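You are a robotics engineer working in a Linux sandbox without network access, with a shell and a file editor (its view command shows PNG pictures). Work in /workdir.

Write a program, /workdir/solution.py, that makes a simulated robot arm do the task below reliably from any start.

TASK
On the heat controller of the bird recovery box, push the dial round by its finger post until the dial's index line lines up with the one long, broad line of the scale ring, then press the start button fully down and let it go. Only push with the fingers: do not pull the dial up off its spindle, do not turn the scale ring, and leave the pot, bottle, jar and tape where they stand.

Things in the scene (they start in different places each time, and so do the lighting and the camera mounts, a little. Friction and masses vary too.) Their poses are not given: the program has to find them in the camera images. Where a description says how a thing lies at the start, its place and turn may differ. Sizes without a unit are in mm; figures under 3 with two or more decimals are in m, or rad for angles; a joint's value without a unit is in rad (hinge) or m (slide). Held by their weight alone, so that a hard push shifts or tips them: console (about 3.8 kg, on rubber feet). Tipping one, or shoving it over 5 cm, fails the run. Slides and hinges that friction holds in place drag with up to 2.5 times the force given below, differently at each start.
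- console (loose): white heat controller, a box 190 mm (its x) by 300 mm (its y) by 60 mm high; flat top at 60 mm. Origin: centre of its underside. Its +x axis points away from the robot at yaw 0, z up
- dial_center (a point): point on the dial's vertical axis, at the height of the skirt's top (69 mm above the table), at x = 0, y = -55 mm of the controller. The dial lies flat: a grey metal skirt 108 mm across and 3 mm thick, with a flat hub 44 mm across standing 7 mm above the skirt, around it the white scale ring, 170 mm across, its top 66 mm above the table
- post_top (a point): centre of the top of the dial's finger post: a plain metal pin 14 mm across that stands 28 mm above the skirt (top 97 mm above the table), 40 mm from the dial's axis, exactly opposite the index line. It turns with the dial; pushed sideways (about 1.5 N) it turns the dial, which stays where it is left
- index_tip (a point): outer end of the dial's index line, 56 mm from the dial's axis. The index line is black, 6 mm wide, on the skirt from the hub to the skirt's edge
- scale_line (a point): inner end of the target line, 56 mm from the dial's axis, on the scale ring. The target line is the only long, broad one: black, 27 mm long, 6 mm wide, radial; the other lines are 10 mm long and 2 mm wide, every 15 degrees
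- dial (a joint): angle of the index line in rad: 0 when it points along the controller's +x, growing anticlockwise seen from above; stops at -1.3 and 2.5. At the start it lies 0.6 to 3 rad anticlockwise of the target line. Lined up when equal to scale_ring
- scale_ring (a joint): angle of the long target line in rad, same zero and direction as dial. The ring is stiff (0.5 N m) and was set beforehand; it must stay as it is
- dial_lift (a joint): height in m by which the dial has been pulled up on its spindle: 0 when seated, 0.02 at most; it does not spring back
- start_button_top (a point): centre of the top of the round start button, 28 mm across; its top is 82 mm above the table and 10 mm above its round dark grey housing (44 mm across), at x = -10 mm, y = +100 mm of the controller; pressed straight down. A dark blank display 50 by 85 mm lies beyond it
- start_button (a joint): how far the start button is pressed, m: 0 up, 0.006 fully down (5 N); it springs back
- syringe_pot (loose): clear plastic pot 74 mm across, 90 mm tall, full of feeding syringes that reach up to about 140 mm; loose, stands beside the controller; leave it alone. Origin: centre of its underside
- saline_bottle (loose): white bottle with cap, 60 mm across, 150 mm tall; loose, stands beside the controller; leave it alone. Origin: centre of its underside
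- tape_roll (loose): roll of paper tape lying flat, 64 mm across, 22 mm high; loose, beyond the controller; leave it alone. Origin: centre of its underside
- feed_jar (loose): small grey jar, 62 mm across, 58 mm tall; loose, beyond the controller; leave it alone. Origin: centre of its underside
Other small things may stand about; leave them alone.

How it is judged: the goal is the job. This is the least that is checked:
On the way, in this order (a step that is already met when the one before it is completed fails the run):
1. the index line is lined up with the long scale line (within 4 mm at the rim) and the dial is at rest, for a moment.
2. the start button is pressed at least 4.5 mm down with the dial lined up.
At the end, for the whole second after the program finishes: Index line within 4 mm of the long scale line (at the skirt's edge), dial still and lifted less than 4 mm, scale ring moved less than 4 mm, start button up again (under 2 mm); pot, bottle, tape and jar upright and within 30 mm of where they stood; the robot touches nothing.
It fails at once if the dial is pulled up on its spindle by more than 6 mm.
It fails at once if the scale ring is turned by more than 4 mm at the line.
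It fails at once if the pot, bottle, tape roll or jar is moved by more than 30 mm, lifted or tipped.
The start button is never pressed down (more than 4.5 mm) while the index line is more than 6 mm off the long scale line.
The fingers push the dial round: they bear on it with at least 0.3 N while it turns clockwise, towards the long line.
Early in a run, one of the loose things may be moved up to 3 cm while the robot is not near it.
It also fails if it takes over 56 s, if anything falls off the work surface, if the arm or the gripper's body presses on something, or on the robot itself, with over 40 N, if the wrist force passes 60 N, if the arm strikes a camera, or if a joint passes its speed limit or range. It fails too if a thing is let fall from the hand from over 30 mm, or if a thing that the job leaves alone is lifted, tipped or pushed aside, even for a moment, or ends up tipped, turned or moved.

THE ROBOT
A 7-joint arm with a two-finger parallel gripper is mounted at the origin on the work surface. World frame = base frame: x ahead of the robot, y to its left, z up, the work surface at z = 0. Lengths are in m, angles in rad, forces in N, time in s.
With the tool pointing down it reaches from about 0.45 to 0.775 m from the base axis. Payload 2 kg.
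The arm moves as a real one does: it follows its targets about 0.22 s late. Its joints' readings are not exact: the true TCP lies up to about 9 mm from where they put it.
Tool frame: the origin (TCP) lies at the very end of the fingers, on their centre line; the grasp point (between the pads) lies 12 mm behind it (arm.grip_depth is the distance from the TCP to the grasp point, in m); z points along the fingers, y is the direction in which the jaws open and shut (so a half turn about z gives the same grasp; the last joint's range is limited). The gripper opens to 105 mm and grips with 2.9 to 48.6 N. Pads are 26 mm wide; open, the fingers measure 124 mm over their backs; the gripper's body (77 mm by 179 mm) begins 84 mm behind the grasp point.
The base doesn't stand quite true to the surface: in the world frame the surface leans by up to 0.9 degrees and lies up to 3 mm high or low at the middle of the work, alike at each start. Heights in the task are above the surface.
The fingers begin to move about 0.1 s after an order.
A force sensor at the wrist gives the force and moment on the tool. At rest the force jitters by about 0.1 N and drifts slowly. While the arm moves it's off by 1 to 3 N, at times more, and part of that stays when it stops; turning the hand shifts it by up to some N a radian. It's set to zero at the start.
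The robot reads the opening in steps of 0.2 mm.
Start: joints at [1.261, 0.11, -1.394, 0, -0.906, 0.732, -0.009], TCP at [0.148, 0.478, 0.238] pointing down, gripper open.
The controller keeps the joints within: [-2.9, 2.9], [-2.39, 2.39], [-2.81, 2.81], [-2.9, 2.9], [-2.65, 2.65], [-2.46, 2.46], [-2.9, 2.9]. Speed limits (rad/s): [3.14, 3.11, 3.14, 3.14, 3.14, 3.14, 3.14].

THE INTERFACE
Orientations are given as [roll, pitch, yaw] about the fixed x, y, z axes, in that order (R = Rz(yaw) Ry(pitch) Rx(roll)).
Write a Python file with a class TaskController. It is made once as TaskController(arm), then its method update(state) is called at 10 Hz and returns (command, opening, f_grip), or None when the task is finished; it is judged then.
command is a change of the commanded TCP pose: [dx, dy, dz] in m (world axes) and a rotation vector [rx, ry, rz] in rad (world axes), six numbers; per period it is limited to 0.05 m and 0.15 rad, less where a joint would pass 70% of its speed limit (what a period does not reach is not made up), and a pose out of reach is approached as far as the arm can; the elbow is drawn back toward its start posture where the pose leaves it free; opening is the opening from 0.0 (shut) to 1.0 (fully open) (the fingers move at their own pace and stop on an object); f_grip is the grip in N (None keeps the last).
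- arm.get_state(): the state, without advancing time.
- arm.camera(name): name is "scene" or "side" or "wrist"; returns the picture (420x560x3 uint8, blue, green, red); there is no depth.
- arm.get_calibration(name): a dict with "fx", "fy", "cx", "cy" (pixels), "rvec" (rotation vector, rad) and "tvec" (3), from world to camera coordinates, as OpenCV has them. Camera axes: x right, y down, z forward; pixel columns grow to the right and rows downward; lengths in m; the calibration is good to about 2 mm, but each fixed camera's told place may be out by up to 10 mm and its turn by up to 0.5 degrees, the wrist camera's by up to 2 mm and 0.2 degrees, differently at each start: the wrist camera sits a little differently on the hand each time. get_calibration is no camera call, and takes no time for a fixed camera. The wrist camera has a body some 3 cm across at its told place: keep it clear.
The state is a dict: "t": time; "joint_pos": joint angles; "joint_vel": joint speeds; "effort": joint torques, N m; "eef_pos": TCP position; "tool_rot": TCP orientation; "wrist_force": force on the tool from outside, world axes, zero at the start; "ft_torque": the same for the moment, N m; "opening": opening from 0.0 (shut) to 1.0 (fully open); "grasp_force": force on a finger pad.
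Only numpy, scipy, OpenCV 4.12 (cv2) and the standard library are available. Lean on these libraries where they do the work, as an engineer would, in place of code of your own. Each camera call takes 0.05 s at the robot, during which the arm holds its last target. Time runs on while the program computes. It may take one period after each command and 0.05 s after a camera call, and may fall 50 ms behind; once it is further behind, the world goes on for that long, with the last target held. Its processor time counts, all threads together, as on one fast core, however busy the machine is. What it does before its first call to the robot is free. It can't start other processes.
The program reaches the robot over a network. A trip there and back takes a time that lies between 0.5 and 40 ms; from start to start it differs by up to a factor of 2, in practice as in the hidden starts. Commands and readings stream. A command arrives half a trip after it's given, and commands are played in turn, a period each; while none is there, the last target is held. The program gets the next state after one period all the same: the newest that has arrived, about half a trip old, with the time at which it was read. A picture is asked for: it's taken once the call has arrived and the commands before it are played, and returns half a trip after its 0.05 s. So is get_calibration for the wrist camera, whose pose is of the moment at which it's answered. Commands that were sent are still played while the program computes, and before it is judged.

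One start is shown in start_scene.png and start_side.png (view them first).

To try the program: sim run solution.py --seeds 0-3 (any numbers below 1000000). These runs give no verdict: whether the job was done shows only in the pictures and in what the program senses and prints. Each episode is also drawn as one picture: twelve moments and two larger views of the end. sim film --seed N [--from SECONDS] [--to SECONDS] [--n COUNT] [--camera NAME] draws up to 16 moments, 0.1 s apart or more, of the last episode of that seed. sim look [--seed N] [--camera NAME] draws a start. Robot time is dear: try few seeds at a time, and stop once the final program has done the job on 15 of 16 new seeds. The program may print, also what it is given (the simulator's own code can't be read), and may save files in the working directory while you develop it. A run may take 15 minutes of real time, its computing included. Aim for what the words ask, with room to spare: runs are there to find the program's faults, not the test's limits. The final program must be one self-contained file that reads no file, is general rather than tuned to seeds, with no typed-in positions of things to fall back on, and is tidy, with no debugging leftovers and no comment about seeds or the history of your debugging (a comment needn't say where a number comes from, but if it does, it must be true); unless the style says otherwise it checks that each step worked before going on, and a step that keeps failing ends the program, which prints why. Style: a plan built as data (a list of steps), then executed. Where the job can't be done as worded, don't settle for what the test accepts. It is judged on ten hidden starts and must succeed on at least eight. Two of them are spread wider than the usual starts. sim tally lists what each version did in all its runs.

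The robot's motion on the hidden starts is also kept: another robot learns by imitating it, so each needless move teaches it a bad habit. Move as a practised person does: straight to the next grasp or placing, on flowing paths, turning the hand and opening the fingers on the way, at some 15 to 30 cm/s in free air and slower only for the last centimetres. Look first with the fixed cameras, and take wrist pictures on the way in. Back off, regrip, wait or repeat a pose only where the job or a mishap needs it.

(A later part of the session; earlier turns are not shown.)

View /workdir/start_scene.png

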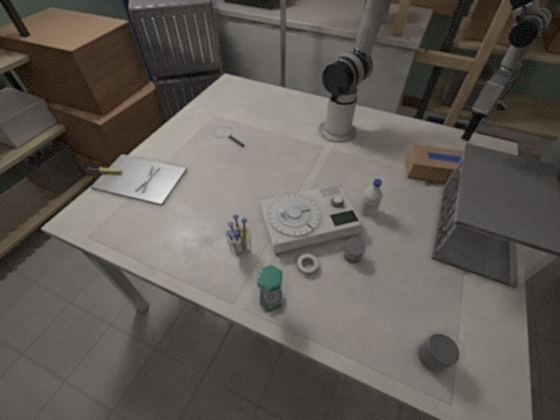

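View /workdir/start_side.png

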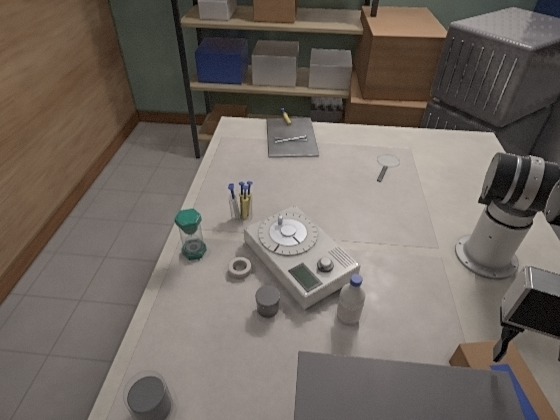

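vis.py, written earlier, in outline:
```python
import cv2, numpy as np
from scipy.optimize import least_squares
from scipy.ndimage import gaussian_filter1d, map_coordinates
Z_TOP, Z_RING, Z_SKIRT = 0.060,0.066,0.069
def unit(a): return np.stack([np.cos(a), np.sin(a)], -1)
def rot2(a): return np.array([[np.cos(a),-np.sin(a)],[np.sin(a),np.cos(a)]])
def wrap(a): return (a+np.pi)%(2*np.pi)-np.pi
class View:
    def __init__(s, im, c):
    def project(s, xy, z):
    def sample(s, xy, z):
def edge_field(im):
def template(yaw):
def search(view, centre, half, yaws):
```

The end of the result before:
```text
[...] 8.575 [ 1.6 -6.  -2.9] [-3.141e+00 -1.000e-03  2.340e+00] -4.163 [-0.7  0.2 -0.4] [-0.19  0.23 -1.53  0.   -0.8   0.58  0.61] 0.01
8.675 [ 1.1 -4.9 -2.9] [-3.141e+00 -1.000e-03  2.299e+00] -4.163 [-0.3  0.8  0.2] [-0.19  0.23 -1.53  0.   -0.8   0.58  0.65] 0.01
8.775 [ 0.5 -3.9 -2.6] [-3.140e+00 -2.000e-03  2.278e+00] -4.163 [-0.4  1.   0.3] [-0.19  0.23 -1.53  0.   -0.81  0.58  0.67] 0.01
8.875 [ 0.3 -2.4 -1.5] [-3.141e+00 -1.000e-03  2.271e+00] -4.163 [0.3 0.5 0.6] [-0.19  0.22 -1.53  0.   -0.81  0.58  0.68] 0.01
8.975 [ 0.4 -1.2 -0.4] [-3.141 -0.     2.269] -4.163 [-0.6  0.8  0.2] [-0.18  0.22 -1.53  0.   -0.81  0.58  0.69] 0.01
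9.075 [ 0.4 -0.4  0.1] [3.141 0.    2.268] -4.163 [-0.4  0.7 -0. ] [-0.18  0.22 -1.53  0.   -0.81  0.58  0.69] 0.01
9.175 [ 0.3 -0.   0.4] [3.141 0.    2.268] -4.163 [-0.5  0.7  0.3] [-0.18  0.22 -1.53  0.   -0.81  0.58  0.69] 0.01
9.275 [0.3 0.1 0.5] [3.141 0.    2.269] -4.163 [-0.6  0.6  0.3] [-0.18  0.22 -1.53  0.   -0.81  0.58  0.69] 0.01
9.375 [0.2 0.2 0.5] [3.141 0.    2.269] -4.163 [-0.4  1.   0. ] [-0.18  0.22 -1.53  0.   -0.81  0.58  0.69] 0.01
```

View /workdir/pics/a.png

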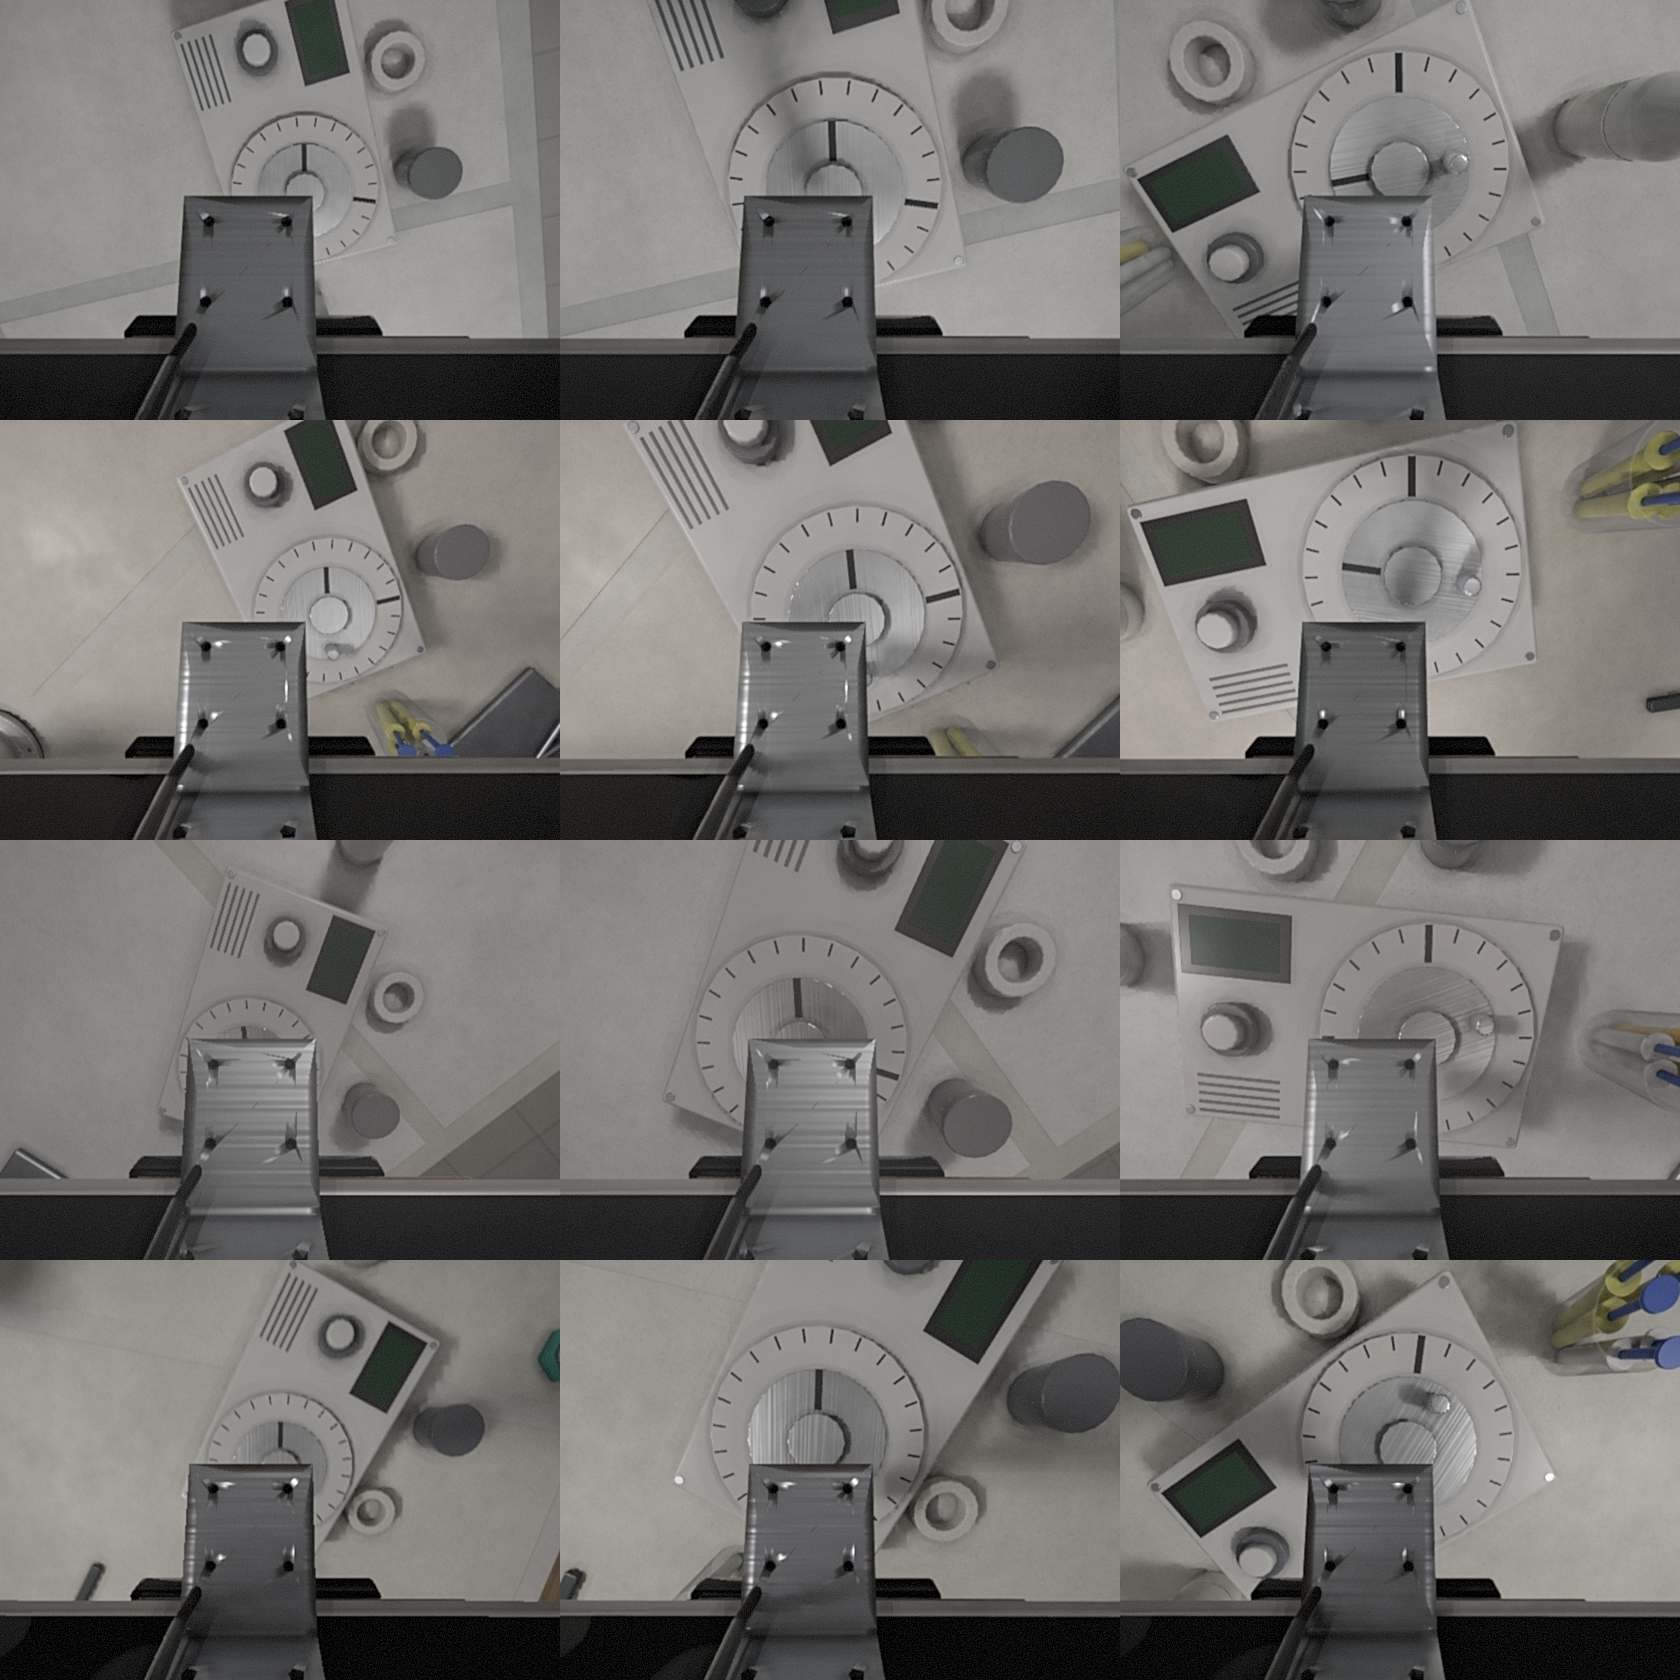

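```bash
cd /workdir; cat > t3.py <<'E'
import pickle,glob
from vis import *
from scipy.ndimage import uniform_filter1d
from scipy.spatial.transform import Rotation as Ro
np.set_printoptions(suppress=True,linewidth=200)
STEP=np.pi/12;RT=0.077
def bar(view,c,z,ang,r_mid,length,width,reach):
    d=0.0005
    nr=int((length/2+reach)/d); w=int(round((width/2+0.002)/d)); nt=int(reach/d)+w
    r=r_mid+np.arange(-nr,nr+1)*d; t=np.arange(-nt,nt+1)*d
    im=view.sample(c+r[:,None,None]*unit(ang)+t[None,:,None]*unit(ang+np.pi/2),z)
    core=uniform_filter1d(np.nan_to_num(im),int(width/d)//2*2-1,axis=1)
    if np.isnan(im).mean()>0.0: return None
    resp=np.minimum(im[:,:-2*w],im[:,2*w:])-core[:,w:-w]
    resp=cv2.GaussianBlur(uniform_filter1d(resp,int(length/d)+1,axis=0,mode='constant'),(0,0),1.5)
    i,j=np.unravel_index(resp.argmax(),resp.shape)
    W=np.clip(resp-0.7*resp.max(),0,None)
    if W.sum()==0: return None
    return c+(W.sum(1)@r/W.sum())*unit(ang)+(W.sum(0)@t[w:-w]/W.sum())*unit(ang+np.pi/2),resp.max()
def fine(v,c,dz,tg):
    for reach in (0.007,0.003):
        ks=[];uv=[];ss=[]
        for k in range(1,24):
            b=bar(v,c,Z_RING+dz,tg+k*STEP,RT,0.01,0.002,reach)
            if b and b[1]>0.1: ks.append(k);uv.append(v.project(b[0],Z_RING+dz));ss.append(b[1])
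        ks=np.array(ks);uv=np.array(uv)
        f=lambda p:(v.project(p[:2]+RT*unit(p[3]+ks*STEP),Z_RING+p[2])-uv).ravel()
        r=least_squares(f,np.r_[c,dz,tg],loss='cauchy',f_scale=0.7,x_scale=[.001,.001,.001,.01])
        c,dz,tg=r.x[:2],r.x[2],r.x[3]
    return c,dz,tg,len(ks),np.sqrt(np.mean(r.fun**2)),np.median(ss)
if __name__=='__main__':
  tiles=[]
  for f in sorted(glob.glob('data/p1*')):
    log,pics,fx,est=pickle.load(open(f,'rb'));print(est)
    for n,(im,cal,a,b,d) in enumerate(pics):
        v=View(im,cal);v.log[188:,172:328]=np.nan;v.log[305:]=np.nan
        k=int(round(np.degrees(est[1])/5))+36
        c,yaw,s,_=search(v,est[0],0.06,np.arange(k-6,k+7))
        A=est[2]+np.arange(-.3,.3,.01);tg=A[np.nan_to_num(ridge(v,c,Z_RING,.058,.081,A)).argmax()]
        if not np.nan_to_num(ridge(v,c,Z_RING,.058,.081,A)).max()>.3: tg=est[2]
        c2,dz,tg,N,e,ss=fine(v,c,0,tg)
        bb=bar(v,c2,Z_SKIRT+dz,est[3],0.041,0.018,0.006,0.004)
        ix=np.arctan2(*(bb[0]-c2)[::-1]) if bb else 0
        print(n,(c*1e3).round(),round(s,2),(c2*1e3).round(1),round(dz*1e3,1),round(tg,3),round(ix,3),N,round(e,2),round(ss,2),'moved',((b['eef_pos']-a['eef_pos'])*1e3).round(1),round(b['tool_rot'][2]-a['tool_rot'][2],3))
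        if n in(1,8):
            g=np.stack(np.meshgrid(np.arange(-.11,.11,.0005),np.arange(.22,-.11,-.0005)),-1)
            tiles.append(np.nan_to_num(np.exp(v.sample(c2+g@rot2(yaw).T,0.061+dz))*1.2).astype('f'))
  cv2.imwrite('pics/a.png',np.vstack([np.hstack(tiles[:4]),np.hstack(tiles[4:])]).clip(0,255).astype('uint8'))
E
python3 t3.py
```

View /workdir/pics/a.png

View /workdir/pics/film_18_9.png

```text
(array([0.636, 0.088]), np.float64(0.0), np.float64(-0.399999999999999), np.float64(1.3200000000000012))
0 [644.  72.] 0.56 [645.   72.6] 9.8 -0.386 1.36 16 0.14 0.29 moved [ 7.7 -6.9 -0.1] 0.001
1 [644.  76.] 0.46 [643.1  74.2] 9.3 -0.385 1.36 14 0.11 0.3 moved [ 5.  -4.2 -0.2] 0.0
2 [640.  80.] 0.42 [639.9  77.8] 7.5 -0.385 1.362 13 0.13 0.33 moved [ 1.  -0.  -1.1] 0.0
3 [636.  80.] 0.33 [638.3  77.8] 2.1 -0.386 1.359 13 0.11 0.36 moved [-0.1 -0.  -6.9] -0.0
4 [640.  80.] 0.27 [638.5  77.8] 1.7 -0.385 1.362 13 0.14 0.39 moved [-0.1 -0.  -5.8] -0.0
5 [640.  80.] 0.21 [638.7  77.9] 7.3 -0.386 1.361 13 0.17 0.44 moved [ 0.  0. -0.] -0.0
6 [644.  76.] 0.2 [639.7  78.6] 7.5 -0.433 1.309 13 0.14 0.44 moved [-0.5  1.3  0. ] -0.04
7 [644.  76.] 0.42 [638.8  77.6] 7.4 -0.437 0 13 0.14 0.45 moved [-0.8  1.6  0. ] -0.051
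8 [640.  76.] 0.46 [639.6  77.1] 7.6 -0.387 0 15 0.16 0.44 moved [-0.  0.  0.] -0.0
(array([ 0.532, -0.152]), np.float64(-0.3490658503988659), np.float64(-0.5290658503988648), np.float64(0.7909341496011354))
0 [ 544. -192.] 0.57 [ 541.2 -186.8] 8.8 -0.522 0.89 19 0.19 0.31 moved [  5.6 -10.6  -0.1] -0.008
1 [ 540. -188.] 0.5 [ 540.7 -184.1] 8.4 -0.518 0.891 16 0.14 0.31 moved [ 4.  -6.6 -0.1] -0.005
2 [ 540. -180.] 0.46 [ 538.9 -178.8] 7.0 -0.514 0.893 14 0.11 0.29 moved [ 1.2 -0.6 -1. ] -0.0
3 [ 536. -180.] 0.4 [ 536.8 -178. ] 1.9 -0.514 0.893 14 0.12 0.33 moved [-0.1  0.  -5.8] -0.0
4 [ 536. -180.] 0.31 [ 537. -178.] 1.3 -0.513 0.894 14 0.12 0.38 moved [-0.1  0.  -5.8] -0.0
5 [ 536. -180.] 0.26 [ 537.2 -178.1] 6.6 -0.513 0.894 15 0.14 0.42 moved [-0.  0. -0.] -0.0
6 [ 540. -180.] 0.25 [ 537.4 -177.8] 6.6 -0.544 0.877 14 0.16 0.43 moved [0.  1.1 0. ] -0.031
7 [ 540. -180.] 0.39 [ 537.1 -177.1] 6.6 -0.553 0.871 15 0.16 0.42 moved [-0.2  1.5  0. ] -0.039
8 [ 540. -180.] 0.47 [ 539.  -176.7] 6.6 -0.514 0.894 15 0.18 0.44 moved [-0.  0.  0.] -0.0
(array([ 0.64 , -0.088]), np.float64(0.4363323129985824), np.float64(0.5763323129985838), np.float64(2.456332312998585))
Traceback (most recent call last):
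  File "/workdir/t3.py", line 41, in <module>
    c2,dz,tg,N,e,ss=fine(v,c,0,tg)
                    ~~~~^^^^^^^^^^
  File "/workdir/t3.py", line 28, in fine
    r=least_squares(f,np.r_[c,dz,tg],loss='cauchy',f_scale=0.7,x_scale=[.001,.001,.001,.01])
  File "/workdir/t3.py", line 27, in <lambda>
    f=lambda p:(v.project(p[:2]+RT*unit(p[3]+ks*STEP),Z_RING+p[2])-uv).ravel()
                ~~~~~~~~~~~~~~~~~~~~~~~~~~~~~~~~~~~~~~~~~~~~~~~~~~^~~
ValueError: operands could not be broadcast together with shapes (0,2) (0,)
```

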